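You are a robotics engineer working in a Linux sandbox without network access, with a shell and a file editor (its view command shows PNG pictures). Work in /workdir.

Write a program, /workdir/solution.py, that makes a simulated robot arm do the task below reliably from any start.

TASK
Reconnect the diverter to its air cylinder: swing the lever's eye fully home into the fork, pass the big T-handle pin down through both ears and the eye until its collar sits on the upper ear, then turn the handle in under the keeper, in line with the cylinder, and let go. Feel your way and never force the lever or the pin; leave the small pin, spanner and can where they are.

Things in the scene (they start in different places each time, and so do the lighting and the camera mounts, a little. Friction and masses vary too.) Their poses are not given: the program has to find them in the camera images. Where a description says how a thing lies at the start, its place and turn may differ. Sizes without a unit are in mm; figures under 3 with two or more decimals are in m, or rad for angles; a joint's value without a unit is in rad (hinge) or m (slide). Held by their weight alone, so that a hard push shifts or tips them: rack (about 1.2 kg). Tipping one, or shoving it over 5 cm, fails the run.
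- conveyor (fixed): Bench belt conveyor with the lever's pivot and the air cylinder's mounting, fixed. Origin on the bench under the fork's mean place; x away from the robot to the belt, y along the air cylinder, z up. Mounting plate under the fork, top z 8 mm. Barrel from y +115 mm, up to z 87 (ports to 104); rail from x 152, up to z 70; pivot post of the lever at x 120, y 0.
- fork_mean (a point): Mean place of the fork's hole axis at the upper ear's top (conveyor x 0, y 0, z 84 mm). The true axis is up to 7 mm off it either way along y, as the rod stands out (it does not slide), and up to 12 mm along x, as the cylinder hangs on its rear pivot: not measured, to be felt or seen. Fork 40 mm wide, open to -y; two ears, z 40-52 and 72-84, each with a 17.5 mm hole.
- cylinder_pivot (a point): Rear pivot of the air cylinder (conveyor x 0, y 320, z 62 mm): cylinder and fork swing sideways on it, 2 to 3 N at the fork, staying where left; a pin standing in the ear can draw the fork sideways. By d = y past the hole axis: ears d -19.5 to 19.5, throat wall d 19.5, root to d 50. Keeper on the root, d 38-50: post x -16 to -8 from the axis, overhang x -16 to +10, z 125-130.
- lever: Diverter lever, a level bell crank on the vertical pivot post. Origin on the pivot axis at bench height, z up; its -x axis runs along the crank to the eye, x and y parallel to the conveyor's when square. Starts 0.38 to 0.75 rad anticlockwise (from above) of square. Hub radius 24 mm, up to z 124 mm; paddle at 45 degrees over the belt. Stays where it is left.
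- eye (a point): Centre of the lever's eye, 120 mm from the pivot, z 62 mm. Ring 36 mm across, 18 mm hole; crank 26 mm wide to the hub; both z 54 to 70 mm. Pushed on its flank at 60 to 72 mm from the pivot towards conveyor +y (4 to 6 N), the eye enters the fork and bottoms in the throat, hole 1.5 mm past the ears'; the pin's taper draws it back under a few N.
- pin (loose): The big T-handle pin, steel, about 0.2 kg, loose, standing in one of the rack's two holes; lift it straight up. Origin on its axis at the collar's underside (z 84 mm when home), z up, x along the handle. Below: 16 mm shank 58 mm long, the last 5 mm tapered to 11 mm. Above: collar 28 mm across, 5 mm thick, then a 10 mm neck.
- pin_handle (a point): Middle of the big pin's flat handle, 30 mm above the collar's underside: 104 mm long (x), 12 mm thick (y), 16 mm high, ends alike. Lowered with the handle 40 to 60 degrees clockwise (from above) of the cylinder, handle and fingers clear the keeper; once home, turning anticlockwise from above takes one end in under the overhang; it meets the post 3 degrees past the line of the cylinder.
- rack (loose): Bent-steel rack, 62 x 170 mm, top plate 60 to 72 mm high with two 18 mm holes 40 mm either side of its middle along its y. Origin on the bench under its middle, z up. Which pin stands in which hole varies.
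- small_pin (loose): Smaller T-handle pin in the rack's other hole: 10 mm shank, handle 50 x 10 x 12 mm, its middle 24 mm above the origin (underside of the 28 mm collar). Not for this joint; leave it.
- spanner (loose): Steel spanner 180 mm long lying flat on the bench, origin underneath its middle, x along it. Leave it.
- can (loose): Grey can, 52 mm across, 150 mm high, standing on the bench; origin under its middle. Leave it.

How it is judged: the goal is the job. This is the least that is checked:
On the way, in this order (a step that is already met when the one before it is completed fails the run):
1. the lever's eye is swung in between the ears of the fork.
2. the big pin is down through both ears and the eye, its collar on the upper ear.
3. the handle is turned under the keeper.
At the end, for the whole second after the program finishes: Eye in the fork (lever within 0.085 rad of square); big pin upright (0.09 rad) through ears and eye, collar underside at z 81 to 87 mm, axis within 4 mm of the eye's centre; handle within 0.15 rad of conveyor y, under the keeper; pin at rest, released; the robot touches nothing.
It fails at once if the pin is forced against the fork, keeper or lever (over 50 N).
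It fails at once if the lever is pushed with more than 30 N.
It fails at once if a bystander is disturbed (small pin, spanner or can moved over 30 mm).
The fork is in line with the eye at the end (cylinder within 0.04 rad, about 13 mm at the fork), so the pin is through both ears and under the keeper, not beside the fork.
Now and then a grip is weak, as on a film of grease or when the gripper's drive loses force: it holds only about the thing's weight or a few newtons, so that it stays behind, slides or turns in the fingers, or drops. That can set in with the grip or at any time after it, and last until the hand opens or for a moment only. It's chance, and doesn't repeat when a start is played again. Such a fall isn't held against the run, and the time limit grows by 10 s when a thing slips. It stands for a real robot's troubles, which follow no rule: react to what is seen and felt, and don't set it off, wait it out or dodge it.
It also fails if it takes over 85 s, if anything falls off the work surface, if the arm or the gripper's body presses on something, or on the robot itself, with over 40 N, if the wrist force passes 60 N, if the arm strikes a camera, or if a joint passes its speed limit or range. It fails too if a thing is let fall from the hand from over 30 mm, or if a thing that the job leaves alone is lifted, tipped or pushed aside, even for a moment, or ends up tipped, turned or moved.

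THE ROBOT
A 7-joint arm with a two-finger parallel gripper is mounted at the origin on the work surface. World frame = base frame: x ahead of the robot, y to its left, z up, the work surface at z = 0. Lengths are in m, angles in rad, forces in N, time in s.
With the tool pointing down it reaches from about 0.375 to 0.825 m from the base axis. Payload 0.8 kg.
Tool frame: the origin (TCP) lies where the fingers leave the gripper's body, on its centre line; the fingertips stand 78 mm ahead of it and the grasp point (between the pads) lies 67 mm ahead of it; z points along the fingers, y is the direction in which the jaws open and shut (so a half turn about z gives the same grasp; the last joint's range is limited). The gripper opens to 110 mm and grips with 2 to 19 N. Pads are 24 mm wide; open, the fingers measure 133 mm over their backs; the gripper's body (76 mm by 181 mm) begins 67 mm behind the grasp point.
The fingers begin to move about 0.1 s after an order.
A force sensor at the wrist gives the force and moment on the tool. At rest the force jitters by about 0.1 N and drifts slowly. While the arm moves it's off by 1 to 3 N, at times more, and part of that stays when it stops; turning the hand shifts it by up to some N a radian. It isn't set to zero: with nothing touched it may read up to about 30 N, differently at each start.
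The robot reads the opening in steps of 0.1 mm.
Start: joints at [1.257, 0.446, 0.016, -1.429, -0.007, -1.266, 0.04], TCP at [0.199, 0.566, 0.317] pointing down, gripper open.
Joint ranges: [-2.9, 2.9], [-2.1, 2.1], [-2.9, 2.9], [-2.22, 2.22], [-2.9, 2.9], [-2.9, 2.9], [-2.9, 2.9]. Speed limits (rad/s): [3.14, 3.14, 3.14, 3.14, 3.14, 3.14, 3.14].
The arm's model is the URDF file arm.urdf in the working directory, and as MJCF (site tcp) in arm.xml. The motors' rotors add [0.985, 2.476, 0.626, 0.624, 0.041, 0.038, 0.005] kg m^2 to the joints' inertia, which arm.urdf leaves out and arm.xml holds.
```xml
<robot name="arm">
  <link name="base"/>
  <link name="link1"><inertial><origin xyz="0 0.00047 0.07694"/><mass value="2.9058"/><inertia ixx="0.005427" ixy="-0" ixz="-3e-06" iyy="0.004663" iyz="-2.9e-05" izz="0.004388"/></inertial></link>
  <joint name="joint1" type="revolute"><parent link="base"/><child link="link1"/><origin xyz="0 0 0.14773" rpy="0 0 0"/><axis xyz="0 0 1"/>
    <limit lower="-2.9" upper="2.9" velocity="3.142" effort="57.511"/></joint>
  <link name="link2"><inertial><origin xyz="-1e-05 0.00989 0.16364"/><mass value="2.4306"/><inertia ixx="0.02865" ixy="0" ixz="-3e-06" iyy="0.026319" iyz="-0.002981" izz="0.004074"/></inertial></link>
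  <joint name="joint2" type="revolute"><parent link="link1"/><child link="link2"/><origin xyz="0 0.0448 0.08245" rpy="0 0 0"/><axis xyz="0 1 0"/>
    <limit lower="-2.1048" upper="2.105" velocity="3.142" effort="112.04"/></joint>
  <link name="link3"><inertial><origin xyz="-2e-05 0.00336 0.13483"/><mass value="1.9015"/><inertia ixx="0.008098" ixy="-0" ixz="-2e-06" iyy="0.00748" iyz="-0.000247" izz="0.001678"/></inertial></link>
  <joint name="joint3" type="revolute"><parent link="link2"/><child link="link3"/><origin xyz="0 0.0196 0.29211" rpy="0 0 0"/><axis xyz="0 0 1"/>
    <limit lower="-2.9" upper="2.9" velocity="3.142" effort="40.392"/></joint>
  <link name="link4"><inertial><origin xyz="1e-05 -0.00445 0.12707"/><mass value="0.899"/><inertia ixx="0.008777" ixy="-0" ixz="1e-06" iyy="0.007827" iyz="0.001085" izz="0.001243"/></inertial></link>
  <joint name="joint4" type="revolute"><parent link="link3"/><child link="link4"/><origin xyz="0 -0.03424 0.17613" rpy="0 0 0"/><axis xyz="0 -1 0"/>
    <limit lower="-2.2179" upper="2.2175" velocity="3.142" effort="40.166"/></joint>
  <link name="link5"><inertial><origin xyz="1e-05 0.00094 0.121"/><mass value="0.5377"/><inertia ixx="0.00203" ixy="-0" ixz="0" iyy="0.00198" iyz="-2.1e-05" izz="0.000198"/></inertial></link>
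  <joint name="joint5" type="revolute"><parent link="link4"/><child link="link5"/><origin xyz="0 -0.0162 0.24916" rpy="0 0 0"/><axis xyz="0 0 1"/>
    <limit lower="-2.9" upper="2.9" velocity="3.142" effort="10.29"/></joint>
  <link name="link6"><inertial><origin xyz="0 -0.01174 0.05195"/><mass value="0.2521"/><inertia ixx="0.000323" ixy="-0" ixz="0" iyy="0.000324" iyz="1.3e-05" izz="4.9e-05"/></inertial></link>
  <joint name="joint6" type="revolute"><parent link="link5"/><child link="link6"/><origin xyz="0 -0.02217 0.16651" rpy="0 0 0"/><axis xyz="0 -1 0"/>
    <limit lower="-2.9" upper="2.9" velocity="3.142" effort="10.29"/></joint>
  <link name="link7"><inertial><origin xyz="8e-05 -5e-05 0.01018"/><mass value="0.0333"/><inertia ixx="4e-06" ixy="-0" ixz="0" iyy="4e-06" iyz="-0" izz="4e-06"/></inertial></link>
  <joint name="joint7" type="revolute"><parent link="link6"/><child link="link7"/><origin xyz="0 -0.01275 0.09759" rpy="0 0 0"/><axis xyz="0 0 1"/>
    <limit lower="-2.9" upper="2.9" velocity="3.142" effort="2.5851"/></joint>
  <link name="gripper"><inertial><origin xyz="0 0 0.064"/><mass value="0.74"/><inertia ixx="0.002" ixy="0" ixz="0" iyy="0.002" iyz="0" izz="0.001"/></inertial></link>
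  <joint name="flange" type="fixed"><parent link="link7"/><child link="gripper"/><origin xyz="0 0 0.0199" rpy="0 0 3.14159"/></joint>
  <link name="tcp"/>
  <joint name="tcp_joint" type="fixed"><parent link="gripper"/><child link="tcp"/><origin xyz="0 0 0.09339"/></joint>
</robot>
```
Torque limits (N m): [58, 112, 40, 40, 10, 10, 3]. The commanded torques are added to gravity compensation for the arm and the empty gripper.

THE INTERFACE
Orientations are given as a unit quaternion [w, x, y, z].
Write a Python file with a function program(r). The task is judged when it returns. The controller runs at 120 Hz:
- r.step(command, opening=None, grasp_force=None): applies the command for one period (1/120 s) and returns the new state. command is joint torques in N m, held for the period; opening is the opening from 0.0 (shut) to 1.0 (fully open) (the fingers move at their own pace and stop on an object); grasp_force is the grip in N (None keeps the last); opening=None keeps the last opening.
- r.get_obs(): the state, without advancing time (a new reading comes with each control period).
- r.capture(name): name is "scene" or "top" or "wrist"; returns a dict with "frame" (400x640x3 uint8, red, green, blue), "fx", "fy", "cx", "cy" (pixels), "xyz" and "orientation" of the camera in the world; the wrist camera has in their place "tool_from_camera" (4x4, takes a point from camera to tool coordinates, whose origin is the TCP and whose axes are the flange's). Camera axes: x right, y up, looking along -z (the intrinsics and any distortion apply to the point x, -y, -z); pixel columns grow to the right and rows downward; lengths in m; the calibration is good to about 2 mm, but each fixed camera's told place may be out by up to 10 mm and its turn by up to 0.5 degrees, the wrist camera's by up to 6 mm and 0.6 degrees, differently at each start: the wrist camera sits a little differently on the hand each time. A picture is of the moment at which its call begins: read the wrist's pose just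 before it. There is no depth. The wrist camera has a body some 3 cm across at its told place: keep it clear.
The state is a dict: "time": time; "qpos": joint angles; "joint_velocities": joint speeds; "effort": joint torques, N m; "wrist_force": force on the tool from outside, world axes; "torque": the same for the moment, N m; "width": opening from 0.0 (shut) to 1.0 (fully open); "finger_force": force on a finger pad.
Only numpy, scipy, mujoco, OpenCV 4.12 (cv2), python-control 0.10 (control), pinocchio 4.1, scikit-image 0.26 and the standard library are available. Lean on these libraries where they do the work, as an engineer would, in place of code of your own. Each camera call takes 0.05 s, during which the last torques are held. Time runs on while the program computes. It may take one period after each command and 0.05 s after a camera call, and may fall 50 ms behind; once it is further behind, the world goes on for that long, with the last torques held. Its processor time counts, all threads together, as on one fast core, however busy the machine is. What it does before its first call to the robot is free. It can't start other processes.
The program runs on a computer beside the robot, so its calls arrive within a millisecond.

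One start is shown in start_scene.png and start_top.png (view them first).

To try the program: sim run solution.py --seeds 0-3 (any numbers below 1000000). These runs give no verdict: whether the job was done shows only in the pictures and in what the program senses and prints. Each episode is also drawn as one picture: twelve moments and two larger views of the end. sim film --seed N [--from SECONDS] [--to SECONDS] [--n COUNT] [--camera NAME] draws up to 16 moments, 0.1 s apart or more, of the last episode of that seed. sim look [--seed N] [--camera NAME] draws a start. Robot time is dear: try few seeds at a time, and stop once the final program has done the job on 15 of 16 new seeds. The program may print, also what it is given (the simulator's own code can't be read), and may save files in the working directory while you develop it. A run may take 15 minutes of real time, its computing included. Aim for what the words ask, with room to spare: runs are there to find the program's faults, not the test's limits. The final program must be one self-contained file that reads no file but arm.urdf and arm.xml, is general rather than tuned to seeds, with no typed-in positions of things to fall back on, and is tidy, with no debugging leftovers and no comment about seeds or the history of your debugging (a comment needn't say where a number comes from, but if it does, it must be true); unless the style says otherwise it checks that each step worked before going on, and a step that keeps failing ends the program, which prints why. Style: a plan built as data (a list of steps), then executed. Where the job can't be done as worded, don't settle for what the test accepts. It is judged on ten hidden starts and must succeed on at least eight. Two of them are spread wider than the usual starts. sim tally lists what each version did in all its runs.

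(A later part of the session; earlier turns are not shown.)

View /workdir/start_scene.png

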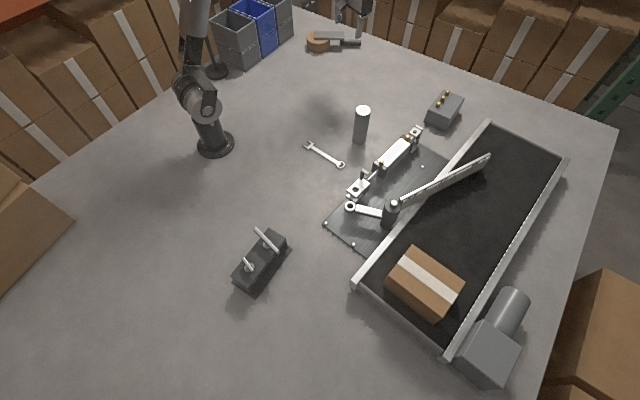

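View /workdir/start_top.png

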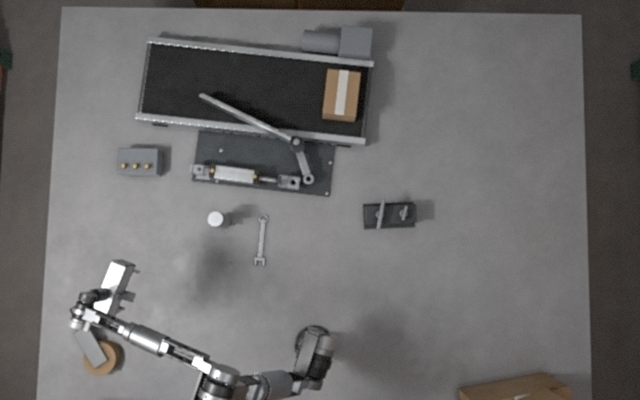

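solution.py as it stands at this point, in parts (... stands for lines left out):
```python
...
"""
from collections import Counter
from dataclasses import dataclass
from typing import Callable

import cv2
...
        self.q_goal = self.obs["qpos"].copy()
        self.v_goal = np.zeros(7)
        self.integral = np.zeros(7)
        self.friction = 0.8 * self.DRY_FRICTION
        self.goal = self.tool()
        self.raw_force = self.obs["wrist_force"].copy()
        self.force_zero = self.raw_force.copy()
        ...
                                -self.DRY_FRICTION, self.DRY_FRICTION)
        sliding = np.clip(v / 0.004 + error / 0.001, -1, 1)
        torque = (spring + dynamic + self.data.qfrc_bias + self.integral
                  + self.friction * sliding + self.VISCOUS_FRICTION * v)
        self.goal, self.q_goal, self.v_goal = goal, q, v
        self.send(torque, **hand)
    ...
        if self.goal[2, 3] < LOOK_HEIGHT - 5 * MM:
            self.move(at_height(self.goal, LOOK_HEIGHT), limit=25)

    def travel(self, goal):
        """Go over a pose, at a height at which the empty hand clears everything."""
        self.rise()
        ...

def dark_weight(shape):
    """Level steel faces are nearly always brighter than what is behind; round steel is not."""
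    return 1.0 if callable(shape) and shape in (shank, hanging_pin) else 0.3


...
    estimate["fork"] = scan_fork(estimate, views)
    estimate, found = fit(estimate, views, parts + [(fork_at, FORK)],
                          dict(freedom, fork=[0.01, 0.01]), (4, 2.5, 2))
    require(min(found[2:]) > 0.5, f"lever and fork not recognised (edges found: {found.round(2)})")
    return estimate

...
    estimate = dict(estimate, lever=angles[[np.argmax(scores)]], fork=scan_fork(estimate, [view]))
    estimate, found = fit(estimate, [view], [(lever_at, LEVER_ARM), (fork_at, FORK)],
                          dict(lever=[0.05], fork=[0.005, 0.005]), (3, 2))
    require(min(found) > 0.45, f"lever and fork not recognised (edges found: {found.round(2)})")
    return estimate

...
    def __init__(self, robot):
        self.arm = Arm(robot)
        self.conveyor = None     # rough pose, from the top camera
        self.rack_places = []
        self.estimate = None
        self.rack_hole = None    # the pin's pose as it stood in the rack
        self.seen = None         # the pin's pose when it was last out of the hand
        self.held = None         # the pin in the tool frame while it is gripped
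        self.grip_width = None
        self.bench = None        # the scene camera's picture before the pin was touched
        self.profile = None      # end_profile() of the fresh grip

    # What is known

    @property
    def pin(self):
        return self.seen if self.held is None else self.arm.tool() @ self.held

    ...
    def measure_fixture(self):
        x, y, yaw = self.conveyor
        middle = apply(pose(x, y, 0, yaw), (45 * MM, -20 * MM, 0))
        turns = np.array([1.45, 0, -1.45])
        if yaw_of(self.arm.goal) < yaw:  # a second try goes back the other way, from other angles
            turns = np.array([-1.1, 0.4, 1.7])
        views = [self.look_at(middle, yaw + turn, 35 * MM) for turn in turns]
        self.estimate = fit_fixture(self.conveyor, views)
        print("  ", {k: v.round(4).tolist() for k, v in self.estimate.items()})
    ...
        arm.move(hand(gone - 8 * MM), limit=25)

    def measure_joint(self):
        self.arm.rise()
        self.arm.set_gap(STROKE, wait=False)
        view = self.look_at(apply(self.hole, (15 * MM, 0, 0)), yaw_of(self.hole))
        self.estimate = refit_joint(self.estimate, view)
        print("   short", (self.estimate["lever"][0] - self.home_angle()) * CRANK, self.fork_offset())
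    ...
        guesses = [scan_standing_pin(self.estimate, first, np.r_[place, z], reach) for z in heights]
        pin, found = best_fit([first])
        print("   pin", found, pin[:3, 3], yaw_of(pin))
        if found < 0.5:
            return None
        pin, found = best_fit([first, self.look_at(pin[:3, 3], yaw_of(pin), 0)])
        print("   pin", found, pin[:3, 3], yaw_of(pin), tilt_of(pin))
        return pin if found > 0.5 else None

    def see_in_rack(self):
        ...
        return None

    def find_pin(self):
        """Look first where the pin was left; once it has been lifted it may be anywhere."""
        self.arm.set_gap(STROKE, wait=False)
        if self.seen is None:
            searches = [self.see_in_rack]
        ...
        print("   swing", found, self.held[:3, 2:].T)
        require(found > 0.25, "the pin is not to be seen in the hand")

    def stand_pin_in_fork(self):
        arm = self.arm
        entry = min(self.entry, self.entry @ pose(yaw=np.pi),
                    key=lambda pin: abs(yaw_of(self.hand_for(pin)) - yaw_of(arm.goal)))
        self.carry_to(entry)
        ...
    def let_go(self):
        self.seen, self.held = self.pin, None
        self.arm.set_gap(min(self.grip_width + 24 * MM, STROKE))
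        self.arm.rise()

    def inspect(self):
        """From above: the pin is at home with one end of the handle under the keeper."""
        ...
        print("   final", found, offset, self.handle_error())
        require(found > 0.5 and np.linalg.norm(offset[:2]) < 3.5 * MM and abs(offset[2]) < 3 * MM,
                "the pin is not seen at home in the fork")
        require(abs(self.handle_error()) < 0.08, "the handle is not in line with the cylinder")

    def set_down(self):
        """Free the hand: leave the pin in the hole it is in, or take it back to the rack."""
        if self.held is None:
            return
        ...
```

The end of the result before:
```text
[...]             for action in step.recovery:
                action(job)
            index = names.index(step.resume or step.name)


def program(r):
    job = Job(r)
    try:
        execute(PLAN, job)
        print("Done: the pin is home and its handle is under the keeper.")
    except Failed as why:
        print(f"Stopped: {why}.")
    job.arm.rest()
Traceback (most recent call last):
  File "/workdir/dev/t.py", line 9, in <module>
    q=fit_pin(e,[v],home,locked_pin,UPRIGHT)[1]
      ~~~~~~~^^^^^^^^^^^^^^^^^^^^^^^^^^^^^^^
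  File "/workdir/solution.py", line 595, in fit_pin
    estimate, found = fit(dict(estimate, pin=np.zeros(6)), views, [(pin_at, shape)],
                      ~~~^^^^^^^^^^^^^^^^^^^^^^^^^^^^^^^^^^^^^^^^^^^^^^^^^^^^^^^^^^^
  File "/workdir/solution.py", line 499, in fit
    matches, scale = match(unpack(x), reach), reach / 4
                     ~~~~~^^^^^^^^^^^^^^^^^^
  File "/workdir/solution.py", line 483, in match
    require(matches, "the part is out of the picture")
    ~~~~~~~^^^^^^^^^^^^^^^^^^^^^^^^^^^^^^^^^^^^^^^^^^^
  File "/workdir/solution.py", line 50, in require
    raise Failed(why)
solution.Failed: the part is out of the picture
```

```bash
cd /workdir; python - <<'E'
import re
s=open('solution.py').read()
s=re.sub(r'\n +print\("  .*','',s)
s=s.replace("        if found < 0.5:\n            return None","        if found < 0.55:\n            return None").replace("return pin if found > 0.5 else None","return pin if found > 0.58 else None")
s=s.replace("require(min(found) > 0.45,","require(min(found) > 0.4,").replace("require(min(found[2:]) > 0.5,","require(min(found[2:]) > 0.45,")
s=s.replace('''        self.arm.rise()
        self.arm.set_gap(STROKE, wait=False)
        view = self.look_at(apply(self.hole, (15 * MM, 0, 0)), yaw_of(self.hole))''','''        self.arm.rise_and_open()
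        view = self.look_at(apply(self.hole, (15 * MM, 0, 0)), yaw_of(self.hole) + next(self.joint_views))''')
s=s.replace('''anywhere."""
        self.arm.set_gap(STROKE, wait=False)''','''anywhere."""
        self.arm.rise_and_open()''')
s=s.replace('''    def travel(self''','''    def rise_and_open(self):
        self.rise()
        self.set_gap(STROKE, wait=False)

    def travel(self''')
s=s.replace('''        turns = np.array([1.45, 0, -1.45])
        if yaw_of(self.arm.goal) < yaw:  # a second try goes back the other way, from other angles
            turns = np.array([-1.1, 0.4, 1.7])
''','').replace("35 * MM) for turn in turns]","35 * MM) for turn in next(self.fixture_views)]")
s=s.replace('''fresh grip

''','''fresh grip
        # Turns of the hand for looking; a further try looks from other angles.
        self.fixture_views = cycle([(1.45, 0, -1.45), (-1.1, 0.4, 1.7), (1.0, -0.5, -1.7)])
        self.joint_views = cycle([0, -0.6, 0.6])

''',1)
s=s.replace("from typing","from itertools import cycle\nfrom typing")
s=s.replace('''        require(abs(self.handle_error()) < 0.08, "the handle is not in line with the cylinder")
''','''        require(abs(self.handle_error()) < 0.08, "the handle is not in line with the cylinder")
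        print(f"         collar at z {self.seen[2, 3] / MM:.1f} mm, {np.linalg.norm(offset[:2]) / MM:.1f} mm "
              f"off the hole's axis, handle {self.handle_error():+.3f} rad off the cylinder's line")
''')
s=s.replace('''        self.grip_width = None
''','''        self.grip_width = None   # the jaws' gap while they hold the pin
''').replace('''        self.rack_places = []
        self.estimate = None
''','''        self.rack_places = []    # where the rack may stand, the likeliest first
        self.estimate = None     # conveyor, lever, fork and camera, from the wrist camera
''')
s=s.replace('''    def stand_pin_in_fork(self):
''','''    def stand_pin_in_fork(self):
        """Put the pin in, feel that the hole is round it, and let go of the handle's ends."""
''')
s=s.replace("self.friction * sliding","0.8 * self.DRY_FRICTION * sliding").replace("        self.friction = 0.8 * self.DRY_FRICTION\n","")
s=s.replace("    return 1.0 if callable(shape) and shape in (shank, hanging_pin) else 0.3","    return 1.0 if shape is shank or shape is hanging_pin else 0.3")
open('solution.py','w').write(s)
E
wc -l solution.py; python -m pyflakes solution.py 2>&1 | head; awk 'length>112' solution.py; sed -n '1,/^# -* the job/p' solution.py | head -430
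```

```bash
cd /workdir; sleep 1; sed -n '1,/^# -* the job/p' solution.py | tail -n +431
```

```text
1161 solution.py
    sides = [line((0, 0, 30) + k * (corner - (45, 0, 0)), (0, 0, 30) + k * (corner + (45, 0, 0))) for k in (1, -1)]
        handle, rod = (scan(view, estimate["camera"], pin, shape, shifts, every=3) for shape in (HANDLE_SIDE, shank))
"""Reconnect the diverter lever to its air cylinder with the big T-handle pin.

The fixed cameras tell roughly where the conveyor and the rack are. The wrist
camera then fits edge models of the parts, and its own mounting error with them.
Every move that may touch something is steered by the wrist force. The job itself
is the list PLAN near the end of the file.

Poses are 4x4 matrices in metres; shapes of parts are written in millimetres.
"""
from collections import Counter
from dataclasses import dataclass
from itertools import cycle
from typing import Callable

import cv2
import mujoco
import numpy as np
from scipy.optimize import least_squares
from scipy.spatial.transform import Rotation

cv2.setNumThreads(1)

MM = 1e-3
DT = 1 / 120
HALF_TURN_X = np.diag([1.0, -1.0, -1.0, 1.0])

FINGERTIP = 78 * MM          # ahead of the TCP
GRASP_POINT = 66 * MM        # where the handle's middle is taken
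STROKE = 110 * MM
GRIP = 19.0
EAR_TOP = 84 * MM
EYE_TOP = 70 * MM
RACK_TOP = 72 * MM
CRANK = 120 * MM
EYE_PAST_HOLE = 1.5 * MM     # when the eye has bottomed in the throat
CYLINDER = 320 * MM          # fork's mean place to the rear pivot
SHANK = 58 * MM
HANDLE = 30 * MM             # handle's middle above the collar's underside
ENTRY_ANGLE = np.radians(50)  # handle clockwise of the cylinder while lowering
DEEP = 16 * MM               # a pin this far down a hole stands by itself
CARRY_HEIGHT = 0.178         # of the collar: the tip clears the small pin and the fork
LOOK_HEIGHT = 0.255          # TCP height at which the fingers clear everything


class Failed(Exception):
    """A step did not achieve what it should."""


def require(condition, why):
    if not condition:
        raise Failed(why)


# ---------------------------------------------------------------- geometry

def pose(x=0.0, y=0.0, z=0.0, yaw=0.0):
    c, s = np.cos(yaw), np.sin(yaw)
    return np.array([[c, -s, 0, x], [s, c, 0, y], [0, 0, 1, z], [0, 0, 0, 1.0]])


def nudge(v):
    """Pose from a shift v[:3] and a rotation vector v[3:]."""
    T = pose(*v[:3])
    T[:3, :3] = cv2.Rodrigues(np.asarray(v[3:], float))[0]
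    return T


def shifted(T, shift):
    return pose(*shift) @ T


def at_height(T, z):
    return shifted(T, (0, 0, z - T[2, 3]))


def apply(T, points):
    return np.asarray(points) @ T[:3, :3].T + T[:3, 3]


def yaw_of(T):
    return np.arctan2(T[1, 0], T[0, 0])


def tilt_of(T):
    return np.arccos(np.clip(T[2, 2], -1, 1))


def fold(angle):
    """An angle modulo a half turn, between -pi/2 and pi/2."""
    return (angle + np.pi / 2) % np.pi - np.pi / 2


def turn_between(A, B):
    return Rotation.from_matrix(B[:3, :3] @ A[:3, :3].T).as_rotvec()


def hand_down(x, y, z, yaw):
    return pose(x, y, z, yaw) @ HALF_TURN_X


def ease(t):
    return t ** 3 * (10 - 15 * t + 6 * t * t)


# ---------------------------------------------------------------- arm

class Arm:
    """Computed-torque servo that follows a stream of TCP poses."""

    BANDWIDTH = 32.0
    EXTRA_STIFFNESS = np.array([0, 0, 0, 0, 25, 25, 10.0])
    DRY_FRICTION = np.array([2.3, 5.3, 1.8, 2.6, 0.53, 0.36, 0.13])
    VISCOUS_FRICTION = np.array([1.5, 1.5, 1.5, 1.5, 0.3, 0.3, 0.15])
    TORQUE_LIMIT = np.array([58, 112, 40, 40, 10, 10, 3.0])
    MOVING = [0, 1, 3, 4, 5, 6]  # the redundant third joint stays where it is

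    def __init__(self, robot):
        self.model = mujoco.MjModel.from_xml_path("arm.xml")
        self.model.opt.gravity[:] = 0
        self.data = mujoco.MjData(self.model)
        self.robot = robot
        self.obs = robot.get_obs()
        self.q_goal = self.obs["qpos"].copy()
        self.v_goal = np.zeros(7)
        self.integral = np.zeros(7)
        self.goal = self.tool()
        self.raw_force = self.obs["wrist_force"].copy()
        self.force_zero = self.raw_force.copy()
        self.raw_twist = self.twist_zero = self.obs["torque"][2]

    def kinematics(self, q):
        self.data.qpos[:] = q
        mujoco.mj_kinematics(self.model, self.data)
        mujoco.mj_comPos(self.model, self.data)
        T, J = pose(*self.data.site_xpos[0]), np.zeros((6, 7))
        T[:3, :3] = self.data.site_xmat[0].reshape(3, 3)
        mujoco.mj_jacSite(self.model, self.data, J[:3], J[3:], 0)
        return T, J

    def tool(self):
        return self.kinematics(self.obs["qpos"])[0]

    @property
    def force(self):
        return self.raw_force - self.force_zero

    @property
    def twist(self):
        return self.raw_twist - self.twist_zero

    @property
    def gap(self):
        return self.obs["width"] * STROKE

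    def send(self, torque, **hand):
        self.obs = self.robot.step(np.clip(torque, -self.TORQUE_LIMIT, self.TORQUE_LIMIT), **hand)
        self.raw_force += 0.4 * (self.obs["wrist_force"] - self.raw_force)
        self.raw_twist += 0.4 * (self.obs["torque"][2] - self.raw_twist)

    def solve(self, goal, near):
        """Joint angles for a TCP pose close to the one at `near`."""
        q = near.copy()
        for _ in range(2):
            T, J = self.kinematics(q)
            J = J[:, self.MOVING]
            miss = np.r_[goal[:3, 3] - T[:3, 3], turn_between(T, goal)]
            q[self.MOVING] += np.linalg.solve(J.T @ J + 1e-5 * np.eye(6), J.T @ miss)
        require(np.all(abs(q) < self.model.jnt_range[:, 1] - 0.02), "the move is beyond the arm's reach")
        return q

    def follow(self, goal, **hand):
        """Servo towards a TCP pose for one period."""
        q = self.solve(goal, self.q_goal)
        v = (q - self.q_goal) / DT
        require(abs(v).max() < 2.8, "the move is too fast for a joint")
        error = self.q_goal - self.obs["qpos"]
        v_error = (v + self.v_goal) / 2 - self.obs["joint_velocities"]

        self.data.qpos[:], self.data.qvel[:] = self.obs["qpos"], self.obs["joint_velocities"]
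        mujoco.mj_forward(self.model, self.data)
        w, spring, dynamic = self.BANDWIDTH, np.zeros(7), np.zeros(7)
        mujoco.mj_mulM(self.model, self.data, spring, w * w * error)
        mujoco.mj_mulM(self.model, self.data, dynamic,
                       np.clip((v - self.v_goal) / DT, -15, 15) + 1.7 * w * v_error)
        spring += self.EXTRA_STIFFNESS * error
        self.integral = np.clip(self.integral + 5 * DT * spring,
                                -self.DRY_FRICTION, self.DRY_FRICTION)
        sliding = np.clip(v / 0.004 + error / 0.001, -1, 1)
        torque = (spring + dynamic + self.data.qfrc_bias + self.integral
                  + 0.8 * self.DRY_FRICTION * sliding + self.VISCOUS_FRICTION * v)
        self.goal, self.q_goal, self.v_goal = goal, q, v
        self.send(torque, **hand)

    def hold(self, seconds, **hand):
        for _ in range(round(seconds / DT)):
            self.follow(self.goal, **hand)

    def tare(self):
        self.hold(0.1)
        readings = []
        for _ in range(14):
            self.follow(self.goal)
            readings.append(np.r_[self.obs["wrist_force"], self.obs["torque"][2]])
        *force, self.twist_zero = np.mean(readings, axis=0)
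        self.force_zero = np.array(force)

    def relax(self):
        """Stop pressing: take the present joint angles as the goal."""
        self.q_goal, self.v_goal = self.obs["qpos"].copy(), np.zeros(7)
        self.integral[:] = 0
        self.goal = self.tool()

    def move(self, goal, speed=0.3, limit=15.0, watch=None):
        """Smooth straight move; it fails if the wrist force changes by over `limit`."""
        start, before = self.goal, self.raw_force.copy()
        shift, turn = goal[:3, 3] - start[:3, 3], turn_between(start, goal)

        def path(u):
            T = pose(*(start[:3, 3] + u * shift))
            T[:3, :3] = cv2.Rodrigues(u * turn)[0] @ start[:3, :3]
            return T

        joints = [self.q_goal]
        for u in np.linspace(0, 1, 9)[1:]:
            joints.append(self.solve(path(u), joints[-1]))
        length, angle = np.linalg.norm(shift), 8 * abs(np.diff(joints, axis=0)).max()
        seconds = max(length / speed, angle / 1.15, 2 * length ** 0.5, 0.7 * angle ** 0.5, 0.1)
        for u in ease(np.linspace(0, 1, round(seconds / DT) + 1)[1:]):
            self.follow(path(u))
            if np.linalg.norm(self.raw_force - before) > limit:
                self.relax()
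                raise Failed("the hand met something on its way")
            if watch:
                watch()

    def feel(self, path, length, speed, resistance, give=False, watch=None):
        """Follow path(0..length), slowing to a halt as resistance() rises to 1.

        With `give` the hand also yields to sideways forces. Returns the distance gone.
        """
        gone, rate, stalled = 0.0, 0.0, 0.0
        aside, drift = np.zeros(3), np.zeros(3)
        while gone < length - 0.004 * speed and stalled < 0.25:
            load = resistance()
            wanted = min(speed * np.clip(1 - load, -0.5, 1), 8 * (length - gone) + 0.1 * speed)
            rate += 0.3 * (wanted - rate)
            gone += rate * DT
            stalled = stalled + DT if load > 0.8 else max(stalled - DT, 0)
            if give:
                push = self.force * (1, 1, 0)
                excess = push * np.clip(1 - 1.5 / (np.linalg.norm(push) + 1e-9), 0, 1)
                drift += 0.3 * (np.clip(2.5 * MM * excess, -0.012, 0.012) - drift)
                aside += drift * DT
            self.follow(shifted(path(gone), aside))
            if np.linalg.norm(self.force) > 27 or np.linalg.norm(aside) > 15 * MM:
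                self.relax()
                raise Failed("too much resistance")
            if watch:
                watch()
        return gone

    def slide(self, shift, speed, push, give=False, watch=None):
        """Feel along a straight line with at most `push` newtons. Returns the distance left."""
        start, length = self.goal, np.linalg.norm(shift)
        way = np.asarray(shift) / (length + 1e-12)
        return length - self.feel(lambda s: shifted(start, s * way), length, speed,
                                  lambda: -self.force @ way / push, give, watch)

    def rise(self):
        if self.goal[2, 3] < LOOK_HEIGHT - 5 * MM:
            self.move(at_height(self.goal, LOOK_HEIGHT), limit=25)

    def rise_and_open(self):
        self.rise()
        self.set_gap(STROKE, wait=False)

    def travel(self, goal):
        """Go over a pose, at a height at which the empty hand clears everything."""
        self.rise()
        self.move(at_height(goal, LOOK_HEIGHT))

    def reach_down(self, goal, by_feel):
        """Come down on a pose from above, the last stretch by feel."""
        self.travel(goal)
        self.move(shifted(goal, (0, 0, by_feel)))
        self.tare()
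        require(self.slide((0, 0, -by_feel), 0.045, 8) < MM, "a finger came down on something")

    def set_gap(self, gap, wait=True, force=GRIP):
        self.follow(self.goal, opening=gap / STROKE, grasp_force=force)
        if wait:
            self.hold(0.15)
            for _ in range(30):
                before = self.gap
                self.hold(0.06)
                if abs(self.gap - before) < 0.15 * MM:
                    break

    def rest(self):
        """Leave the arm to its joint friction, as it must be while the program computes."""
        self.hold(0.12)
        self.integral[:] = 0
        self.send(np.zeros(7))

    def look(self, camera="wrist"):
        self.rest()
        tool = self.tool()
        return View(self.robot.capture(camera), tool, self.gap)


# ---------------------------------------------------------------- pictures

class View:
    """One picture with the pose it was taken from."""

    def __init__(self, shot, tool, gap):
        self.tool, self.gap = tool, gap
        self.focal = np.array([shot["fx"], shot["fy"]])
        self.centre = np.array([shot["cx"], shot["cy"]])
        if "tool_from_camera" in shot:
            told = tool @ shot["tool_from_camera"]
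        else:
            told = pose(*shot["xyz"])
            told[:3, :3] = Rotation.from_quat(shot["orientation"], scalar_first=True).as_matrix()
        self.told = told @ HALF_TURN_X
        self.frame = shot["frame"]
        self.grey = cv2.cvtColor(self.frame, cv2.COLOR_RGB2GRAY).astype(np.float32)
        self.sharp, self.soft = self.gradient(0.8), self.gradient(1.6)

    def gradient(self, blur):
        image = cv2.GaussianBlur(np.sqrt(self.grey), (0, 0), blur)
        return np.dstack([cv2.Sobel(image, -1, 1, 0), cv2.Sobel(image, -1, 0, 1)]) / 8

    def project(self, camera, points):
        local = (points - camera[:3, 3]) @ camera[:3, :3]
        return local[..., :2] / local[..., 2:] * self.focal + self.centre

    def outline(self, camera, place, shape):
        """The edges of a shape not hidden by the hand, with their pixels and inward normals."""
        edges = shape(apply(np.linalg.inv(place), camera[:3, 3]) / MM) if callable(shape) else shape
        points = apply(place, edges[:, :3] * MM)
        pixels = self.project(camera, points)
        along = self.project(camera, points + edges[:, 3:] @ place[:3, :3].T * MM) - pixels
        normals = along[:, ::-1] * (1, -1) / (np.linalg.norm(along, axis=1)[:, None] + 1e-9)
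        seen = np.all((pixels > 4) & (pixels < (635, 350)), axis=1)
        to_tool, half = np.linalg.inv(self.tool), self.gap / 2 / MM
        for side in (1, 1, 1), (1, -1, 1):
            eye, local = (apply(to_tool, p) / MM * side for p in (camera[:3, 3], points))
            seen &= ~hidden(eye, local, (-14, half - 1, 50), (14, half + 12, 80))
            seen &= ~hidden(eye, local, (-20, half, 0), (20, half + 22, 52))
        return edges[seen, :3] * MM, pixels[seen], normals[seen]


def edge_strength(gradient, pixels, normals, reverse):
    """Contrast across edges; where the part is the darker side it counts `reverse` times."""
    pixels = pixels.astype(np.float32)
    slope = cv2.remap(gradient, pixels, None, cv2.INTER_LINEAR)
    slope = slope[..., 0] * normals[..., 0] + slope[..., 1] * normals[..., 1]
    return np.maximum(slope, -reverse * slope)


def hidden(eye, points, low, high):
    """Which points a box hides from the eye."""
    ray = points - eye + 1e-9
    a, b = (low - eye) / ray, (high - eye) / ray
    near, far = np.minimum(a, b).max(axis=1), np.maximum(a, b).min(axis=1)
    return (near < far) & (near < 0.99)


# ---------------------------------------------------------------- edge models
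# A shape is rows of (point, tangent), the part lying to the tangent's left as seen
# from the camera, or a function that gives those rows for a place of the eye.

def line(a, b, step=3.0):
    a, b = np.array(a, float), np.array(b, float)
    length = np.linalg.norm(b - a)
    n = max(2, int(length / step))
    return np.c_[a + (np.arange(n)[:, None] + 0.5) / n * (b - a), np.tile((b - a) / length, (n, 1))]


def circle(x, y, z, radius, n=24, hole=False):
    angle = np.arange(n) * 2 * np.pi / n
    c, s, sense = np.cos(angle), np.sin(angle), -1 if hole else 1
    return np.c_[x + radius * c, y + radius * s, np.full(n, z), -sense * s, sense * c, np.zeros(n)]


def rectangle(x, y, z):
    return np.vstack([line((2 - x, -y, z), (x - 2, -y, z)), line((x, 1 - y, z), (x, y - 1, z), 1),
                      line((x - 2, y, z), (2 - x, y, z)), line((-x, y - 1, z), (-x, 1 - y, z), 1)])


HANDLE_BOX = np.array([-52.0, -6, 22]), np.array([52.0, 6, 38])
HANDLE_TOP = rectangle(49.6, 4.3, 37.7)  # the bright face inside the rounded edges
COLLAR = circle(0, 0, 5, 13.5, 48)


def standing_pin(eye):
    return np.vstack([HANDLE_TOP, COLLAR[~hidden(eye, COLLAR[:, :3], *HANDLE_BOX)]])


def locked_pin(eye):
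    """The pin at home with its +x end under the keeper."""
    edges = standing_pin(eye)
    return edges[~hidden(eye, edges[:, :3], (36, -12, 39), (54, 18, 47))]


HANDLE_SIDE = rectangle(49.6, 6.2, 5.7)[:, [0, 2, 1, 3, 5, 4]] * (1, 1, -1, 1, 1, -1) + (0, 0, 30, 0, 0, 0)


def shank(eye):
    """Outlines of shank, neck, collar and tip, seen more or less from the side."""
    across = np.array([-eye[1], eye[0]]) / np.hypot(*eye[:2])
    edges = []
    for radius, bottom, top, step in (8, -52, -6, 2), (13.8, 0, 5, 1), (5, 9, 19, 2):
        edges += [line((*radius * across, bottom), (*radius * across, top), step),
                  line((*-radius * across, top), (*-radius * across, bottom), step)]
    tip = circle(0, 0, -58, 5.5, 24)
    return np.vstack([*edges, tip[tip[:, :2] @ eye[:2] * (eye[2] + 58) > 0]])


def hanging_pin(eye):
    edges = np.vstack([shank(eye), COLLAR])
    covered = hidden(eye, edges[:, :3], *HANDLE_BOX) | hidden(eye, edges[:, :3], (-11, -11, 0), (11, 11, 4))
    out = np.array([0, 30 - eye[2], eye[1]]) / np.hypot(eye[1], eye[2] - 30)
    corner = np.sign(out) * (0, 3.5, 5.5) + 2.5 * out
    sides = [line((0, 0, 30) + k * (corner - (45, 0, 0)), (0, 0, 30) + k * (corner + (45, 0, 0))) for k in (1, -1)]
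    return np.vstack([edges[~covered], *sides])


POST = np.vstack([circle(120, 0, 141.5, 9.8),                    # cap of the pivot post
```

```text
                  circle(-26, -119, 13, 5.5, 10), circle(84, -119, 13, 5.5, 10)])  # plate bolts
RAIL = np.vstack([line((152, -40, 70), (152, -200, 70), 10), line((172, -200, 70), (172, 60, 70), 10)])
LEVER_ARM = np.vstack([line((-98, -12.7, 70), (-40, -12.7, 70)), line((-40, 12.7, 70), (-98, 12.7, 70))])
LEVER = np.vstack([LEVER_ARM, circle(-120, 0, 70, 17.7, 32), circle(-120, 0, 70, 9.2, 20, hole=True)])
FORK = np.vstack([circle(0, 0, 84, 9, 24, hole=True), line((-19, -19.5, 84), (19, -19.5, 84), 2),
                  line((20, -19, 84), (20, 48, 84), 2), line((-20, 30, 84), (-20, -19, 84), 2)])


# An estimate is a dict: "camera" (wrist camera's mounting error), "conveyor" (x, y, yaw),
# "lever" (angle from square), "fork" (x, y on the conveyor), "pin" (change to a guessed pose).

def conveyor_at(estimate):
    x, y, yaw = estimate["conveyor"]
    return pose(x, y, 0, yaw)


def lever_at(estimate):
    return conveyor_at(estimate) @ pose(CRANK, 0, 0, estimate["lever"][0])


def fork_at(estimate):
    x, y = estimate["fork"]
    return conveyor_at(estimate) @ pose(x, y, 0, np.arctan2(x, CYLINDER - y))


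def dark_weight(shape):
    """Level steel faces are nearly always brighter than what is behind; round steel is not."""
    return 1.0 if shape is shank or shape is hanging_pin else 0.3


def fit(estimate, views, parts, freedom, reaches=(5, 3, 2)):
    """Move the entries named in `freedom` (their spreads) until the parts lie on image edges.

    Returns the new estimate and, for each part, the share of its edges that were found.
    """
    cuts = np.cumsum([len(spread) for spread in freedom.values()])[:-1]
    spread = np.concatenate(list(freedom.values()))
    start = np.concatenate([estimate[name] for name in freedom])

    def unpack(x):
        return {**estimate, **dict(zip(freedom, np.split(start + x * spread, cuts)))}

    def match(trial, reach):
        offsets, matches = np.arange(-reach, reach + 0.1, 0.25), []
        for view in views:
            camera = view.told @ nudge(trial["camera"])
            for k, (place, shape) in enumerate(parts):
                points, pixels, normals = view.outline(camera, place(trial), shape)
                if len(points):
                    across = pixels[:, None] + offsets[:, None] * normals[:, None]
                    g = edge_strength(view.sharp, across, normals[:, None], dark_weight(shape))
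                    peak = (g[:, 1:-1] >= g[:, 2:]) & (g[:, 1:-1] > g[:, :-2])
                    g = g[:, 1:-1] * peak * np.exp(-0.5 * (offsets[1:-1] / reach) ** 2)
                    found = (normals * pixels).sum(axis=1) + offsets[1:-1][g.argmax(axis=1)]
                    weight = np.minimum(g.max(axis=1) / 0.5, 1) * (g.max(axis=1) > 0.1)
                    matches.append((view, k, points, normals, found, weight))
        require(matches, "the part is out of the picture")
        return matches

    def misses(x):
        trial = unpack(x)
        error, places = nudge(trial["camera"]), [place(trial) for place, _ in parts]
        return [(view.project(view.told @ error, apply(places[k], points)) * normals).sum(axis=1) - found
                for view, k, points, normals, found, _ in matches]

    def residuals(x):
        miss = np.concatenate(misses(x))
        cauchy = np.sign(miss) * scale * np.sqrt(weights * np.log1p((miss / scale) ** 2))
        return np.r_[cauchy, x]

    x = np.zeros(len(start))
    for reach in reaches:
        matches, scale = match(unpack(x), reach), reach / 4
        weights = np.concatenate([m[-1] for m in matches])
        x = least_squares(residuals, x, max_nfev=6).x
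    hits, totals = np.zeros(len(parts)), np.zeros(len(parts))
    for (_, k, *_, weight), miss in zip(matches, misses(x)):
        hits[k] += np.sum((abs(miss) < 1) & (weight > 0))
        totals[k] += len(miss)
    return unpack(x), hits / np.maximum(totals, 1)


def shift_grid(reach, step):
    n = round(reach / step)
    x, y = np.mgrid[-n:n + 1, -n:n + 1] * step
    return np.dstack([x, y, 0 * x])


def scan(view, camera_error, place, shape, shifts, every=1):
    """How much of a shape's outline is in the picture, for every shift of the shape."""
    camera = view.told @ nudge(camera_error)
    points, _, normals = (rows[::every] for rows in view.outline(camera, place, shape))
    if not len(points):
        return np.zeros(shifts.shape[:-1], np.float32)
    local = ((apply(place, points) - camera[:3, 3]) @ camera[:3, :3]).astype(np.float32)
    local = local + (shifts.reshape(-1, 1, 3) @ camera[:3, :3]).astype(np.float32)
    pixels = local[..., :2] / local[..., 2:] * view.focal.astype(np.float32) + view.centre.astype(np.float32)
    strength = edge_strength(view.soft, pixels, normals.astype(np.float32), dark_weight(shape))
    return np.minimum(strength, 0.4).sum(axis=1).reshape(shifts.shape[:-1])


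def peak_of(scores):
    return np.unravel_index(np.argmax(scores), np.shape(scores))


def likely_places(scores, cells, apart, count):
    places = []
    for _ in range(count):
        places.append(cells[peak_of(scores)])
        scores = scores * (np.linalg.norm(cells - places[-1], axis=2) > apart)
    return places


def fit_fixture(conveyor, views):
    """Conveyor, lever, fork and camera error from views with the hand turned differently."""
    estimate = dict(camera=np.zeros(6), conveyor=np.array(conveyor), fork=np.zeros(2))
    shifts, angles = shift_grid(45 * MM, 2.5 * MM), np.arange(0.2, 0.95, 0.04)
    rows, offsets, by_angle = [], [], 0
    for view in views:
        fixed = scan(view, np.zeros(6), conveyor_at(estimate), np.vstack([POST, RAIL]), shifts)
        scores = fixed + np.array([scan(view, np.zeros(6), lever_at({**estimate, "lever": [a]}),
                                        LEVER[::2], shifts) * 2 for a in angles])
        by_angle = by_angle + scores.max(axis=(1, 2))
        offsets.append(shifts[peak_of(scores)[1:]][:2])
        rows.append(np.c_[np.eye(2), -view.told[:2, :2]])
    solution = np.linalg.lstsq(np.vstack(rows), np.concatenate(offsets))[0]
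    estimate["conveyor"][:2] += solution[:2]
    estimate["camera"][:2] = solution[2:]
    estimate["lever"] = angles[[by_angle.argmax()]]
    freedom = dict(camera=[0.003] * 3 + [0.005] * 3, conveyor=[0.02, 0.02, 0.05], lever=[0.1])
    parts = [(conveyor_at, POST), (conveyor_at, RAIL), (lever_at, LEVER)]
    estimate, _ = fit(estimate, views, parts, freedom, (7, 4))
    estimate["fork"] = scan_fork(estimate, views)
    estimate, found = fit(estimate, views, parts + [(fork_at, FORK)],
                          dict(freedom, fork=[0.01, 0.01]), (4, 2.5, 2))
    require(min(found[2:]) > 0.45, f"lever and fork not recognised (edges found: {found.round(2)})")
    return estimate


def scan_fork(estimate, views):
    shifts, centred = shift_grid(18 * MM, 1.5 * MM), conveyor_at(estimate)
    scores = sum(scan(v, estimate["camera"], centred, FORK, shifts @ centred[:3, :3].T) for v in views)
    return shifts[peak_of(scores)][:2]


def refit_joint(estimate, view):
    """Lever and fork once more, after either may have moved."""
    angles = np.arange(-0.12, 0.9, 0.015)
    scores = [scan(view, estimate["camera"], lever_at({**estimate, "lever": [a]}), LEVER_ARM,
                   np.zeros((1, 3))) for a in angles]
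    estimate = dict(estimate, lever=angles[[np.argmax(scores)]], fork=scan_fork(estimate, [view]))
    estimate, found = fit(estimate, [view], [(lever_at, LEVER_ARM), (fork_at, FORK)],
                          dict(lever=[0.05], fork=[0.005, 0.005]), (3, 2))
    require(min(found) > 0.4, f"lever and fork not recognised (edges found: {found.round(2)})")
    return estimate


UPRIGHT = [0.005, 0.005, 0.005, 0.002, 0.002, 0.1]  # spreads for a fit of the pin's pose
LEANING = [0.003, 0.003, 0.005, 0.020, 0.020, 0.1]
HANGING = [0.0005, 0.003, 0.002, 0.1, 0.04, 0.04]
LYING = [0.005, 0.005, 0.005, 0.150, 0.100, 0.1]


def fit_pin(estimate, views, guess, shape, spread, reaches=(5, 3, 2)):
    """The pin's pose near a guess, and the share of its edges that were found."""
    def pin_at(trial):
        return guess @ pose(z=HANDLE) @ nudge(trial["pin"]) @ pose(z=-HANDLE)

    estimate, found = fit(dict(estimate, pin=np.zeros(6)), views, [(pin_at, shape)],
                          dict(pin=spread), reaches)
    return pin_at(estimate), found[0]


def scan_standing_pin(estimate, view, near, reach):
    """The best place and turn for an upright pin at the height of `near`.

    Of the handle's two like ends, +x is the one that suits the wrist's range.
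    """
    shifts, yaws = shift_grid(reach, 2.5 * MM), 0.5 + np.arange(-18, 18) * np.pi / 36
    scores = [scan(view, estimate["camera"], pose(*near, yaw), standing_pin, shifts, every=2)
              for yaw in yaws]
    k, *cell = peak_of(scores)
    return pose(*(near + shifts[tuple(cell)]), yaws[k])


def scan_lying_pin(estimate, view, near, reach):
    """The best place and turn for a pin lying on its side: a bright handle with a shank beside it."""
    shifts, best = shift_grid(reach, 2.5 * MM), []
    for yaw in np.arange(0, 2 * np.pi, np.pi / 24):
        pin = pose(*near, 12 * MM, yaw) @ nudge((0, 0, 0, np.pi / 2 + 0.1, 0, 0)) @ pose(z=-HANDLE)
        handle, rod = (scan(view, estimate["camera"], pin, shape, shifts, every=3) for shape in (HANDLE_SIDE, shank))
        scores = handle * cv2.dilate(rod, np.ones((3, 3)))
        best.append((scores.max(), shifted(pin, shifts[peak_of(scores)])))
    return max(best, key=lambda result: result[0])[1]


def fit_hanging_pin(estimate, view, plumb):
    """The pose of a pin gripped by the handle's ends, which hangs not far from `plumb`."""
    pins = [plumb @ pose(z=HANDLE) @ nudge((0, 0, 0, swing, 0, 0)) @ pose(z=-HANDLE)
            for swing in np.arange(-0.35, 0.9, 0.015)]
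    scores = [scan(view, estimate["camera"], pin, hanging_pin, shift_grid(3 * MM, MM)).max() for pin in pins]
    return fit_pin(estimate, [view], pins[np.argmax(scores)], hanging_pin, HANGING, (7, 5, 4, 3, 2))


SLIDES = np.arange(-64, 40, 0.5)


def end_profile(estimate, view, held):
    """Edges across the near end of the gripped handle, at the places a slide would take it to.

    The fingers hide nearly all else of the pin, so a turn in the fingers also shows as a slide.
    Profiles compare only while the hand has not turned, as that moves the highlights.
    """
    camera = view.told @ nudge(estimate["camera"])
    end = line((49.6, -2.5, 37.7), (49.6, 3.5, 37.7), 0.5)[:, :3]
    pixels = view.project(camera, apply(view.tool @ held, (end + SLIDES[:, None, None] * (0, 0, 1)) * MM))
    along = pixels[-1, 0] - pixels[0, 0]
    slope = edge_strength(view.sharp, pixels, along / np.linalg.norm(along), reverse=-1).mean(axis=1)
    return np.tanh(abs(slope) / 0.2).astype(np.float32)


def slide_between(before, now):
    """The slide that best turns one end profile into another."""
    window = (SLIDES > -32) & (SLIDES < 14)
    scores = cv2.matchTemplate(now[:, None], before[window, None], cv2.TM_CCOEFF_NORMED).ravel()
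    return (SLIDES[scores.argmax()] - SLIDES[window][0]) * MM


# ---------------------------------------------------------------- the bench from the fixed cameras

CELL = 4 * MM
BENCH = np.moveaxis(np.mgrid[-0.1:1.4:CELL, -0.85:0.95:CELL], 0, -1)
# Rectangles (x0, x1, y0, y1, brightness): plate, rails, belt, parcel, barrel, fork.
CONVEYOR_SKETCH = [(-33, 152, -125, 340, -0.6), (152, 432, -225, 570, 0.3), (172, 412, -225, 570, -1),
                   (220, 380, -180, -65, 0.2), (-22, 22, 135, 270, 0.4), (-20, 20, -20, 50, 0.1)]


def from_above(view, height, cells=BENCH):
    """Log brightness of a level plane, resampled on a grid of the bench."""
    pixels = view.project(view.told, np.dstack([cells, np.full(cells.shape[:2], height)]))
    return cv2.remap(np.log(view.grey + 20), pixels.astype(np.float32), None, cv2.INTER_LINEAR,
                     borderMode=cv2.BORDER_REPLICATE)


def within_reach(cells):
    return abs(np.linalg.norm(cells, axis=2) - 0.58) < 0.26


def find_conveyor(view):
    image, grid, middle = from_above(view, 60 * MM), shift_grid(0.44, CELL), np.array([0.2, 0.17, 0])

    def best_match(yaw):
        turn = pose(yaw=yaw)[:3, :3]
        x, y, _ = np.moveaxis((grid @ turn + middle) / MM, -1, 0)
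        sketch = np.zeros_like(x)
        for x0, x1, y0, y1, shade in CONVEYOR_SKETCH:
            inside = np.minimum(np.minimum(x - x0, x1 - x), np.minimum(y - y0, y1 - y))
            sketch += np.clip(inside * MM / CELL + 0.5, 0, 1) * (shade - sketch)
        scores = cv2.matchTemplate(image, sketch.astype(np.float32), cv2.TM_CCOEFF_NORMED)
        cell = np.add(peak_of(scores), len(grid) // 2)
        return scores.max(), *(BENCH[tuple(cell)] - (turn @ middle)[:2]), yaw

    yaw = max(map(best_match, np.arange(-0.84, 0.85, 0.06)))[3]
    score, *conveyor = max(map(best_match, yaw + np.arange(-0.04, 0.041, 0.01)))
    require(score > 0.35, "the conveyor is not to be seen")
    return conveyor


def rack_likeness(view, cells):
    """Two parallel edges a rack's width apart with a bright handle over either hole."""
    def offset(image, shift):
        return cv2.warpAffine(image, np.c_[np.eye(2), shift[::-1] / CELL], image.shape[::-1],
                              flags=cv2.INTER_LINEAR | cv2.WARP_INVERSE_MAP, borderMode=cv2.BORDER_REPLICATE)

    def smear(image, along, across, reach):
        grid = shift_grid(reach, CELL)[..., :2]
        kernel = np.clip(1 - abs(grid @ across) / CELL, 0, 1) * (abs(grid @ along) <= reach)
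        return cv2.dilate(cv2.filter2D(image, -1, kernel / kernel.sum()), np.ones((3, 3)))

    def both_sides(image, shift):
        return np.minimum(offset(image, shift), offset(image, -shift))

    plate, handles = from_above(view, RACK_TOP, cells), from_above(view, RACK_TOP + HANDLE, cells)
    axes = [pose(yaw=yaw)[:2, :2].T for yaw in np.arange(0, np.pi, np.pi / 24)]
    bars = np.max([smear(np.clip(handles + both_sides(-handles, 12 * MM * v), -0.2, 0.25), u, v, 24 * MM)
                   for u, v in axes], axis=0).clip(0)
    scores = []
    for u, v in axes:
        step = np.minimum(abs(offset(plate, CELL * u) - offset(plate, -CELL * u)), 0.2)
        scores.append(both_sides(smear(step, v, u, 60 * MM), 32 * MM * u) * both_sides(bars, 40 * MM * v))
    return np.sqrt(np.max(scores, axis=0).clip(0))


def find_rack(views, conveyor):
    """Places where the rack may stand, the likeliest first."""
    cells = BENCH[60:240, 20:-40]
    x, y = np.moveaxis((cells - conveyor[:2]) @ pose(yaw=conveyor[2])[:2, :2], -1, 0) / MM
    on_conveyor = ((x > -50) & (y > -140) & (y < 370)) | ((x > 130) & (y > -240) & (y < 600))
    scores = sum(cv2.GaussianBlur(cv2.dilate(rack_likeness(view, cells), np.ones((7, 7))), (0, 0), 2)
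                 for view in views)
    return likely_places(scores * within_reach(cells) * ~on_conveyor, cells, apart=0.1, count=3)


def changed_places(before, after, ignore):
    """Places on the bench that differ most between two pictures, except around one point."""
    change = from_above(after, 12 * MM) - from_above(before, 12 * MM)
    change = cv2.GaussianBlur((abs(change - np.median(change)) - 0.06).clip(0, 0.4), (0, 0), 5)
    pixels = after.project(after.told, np.dstack([BENCH, np.full(change.shape, 12 * MM)]))
    elsewhere = np.linalg.norm(pixels - after.project(after.told, ignore), axis=2) > 28
    return likely_places(change * elsewhere * within_reach(BENCH), BENCH, apart=0.08, count=2)


# ---------------------------------------------------------------- the job
```

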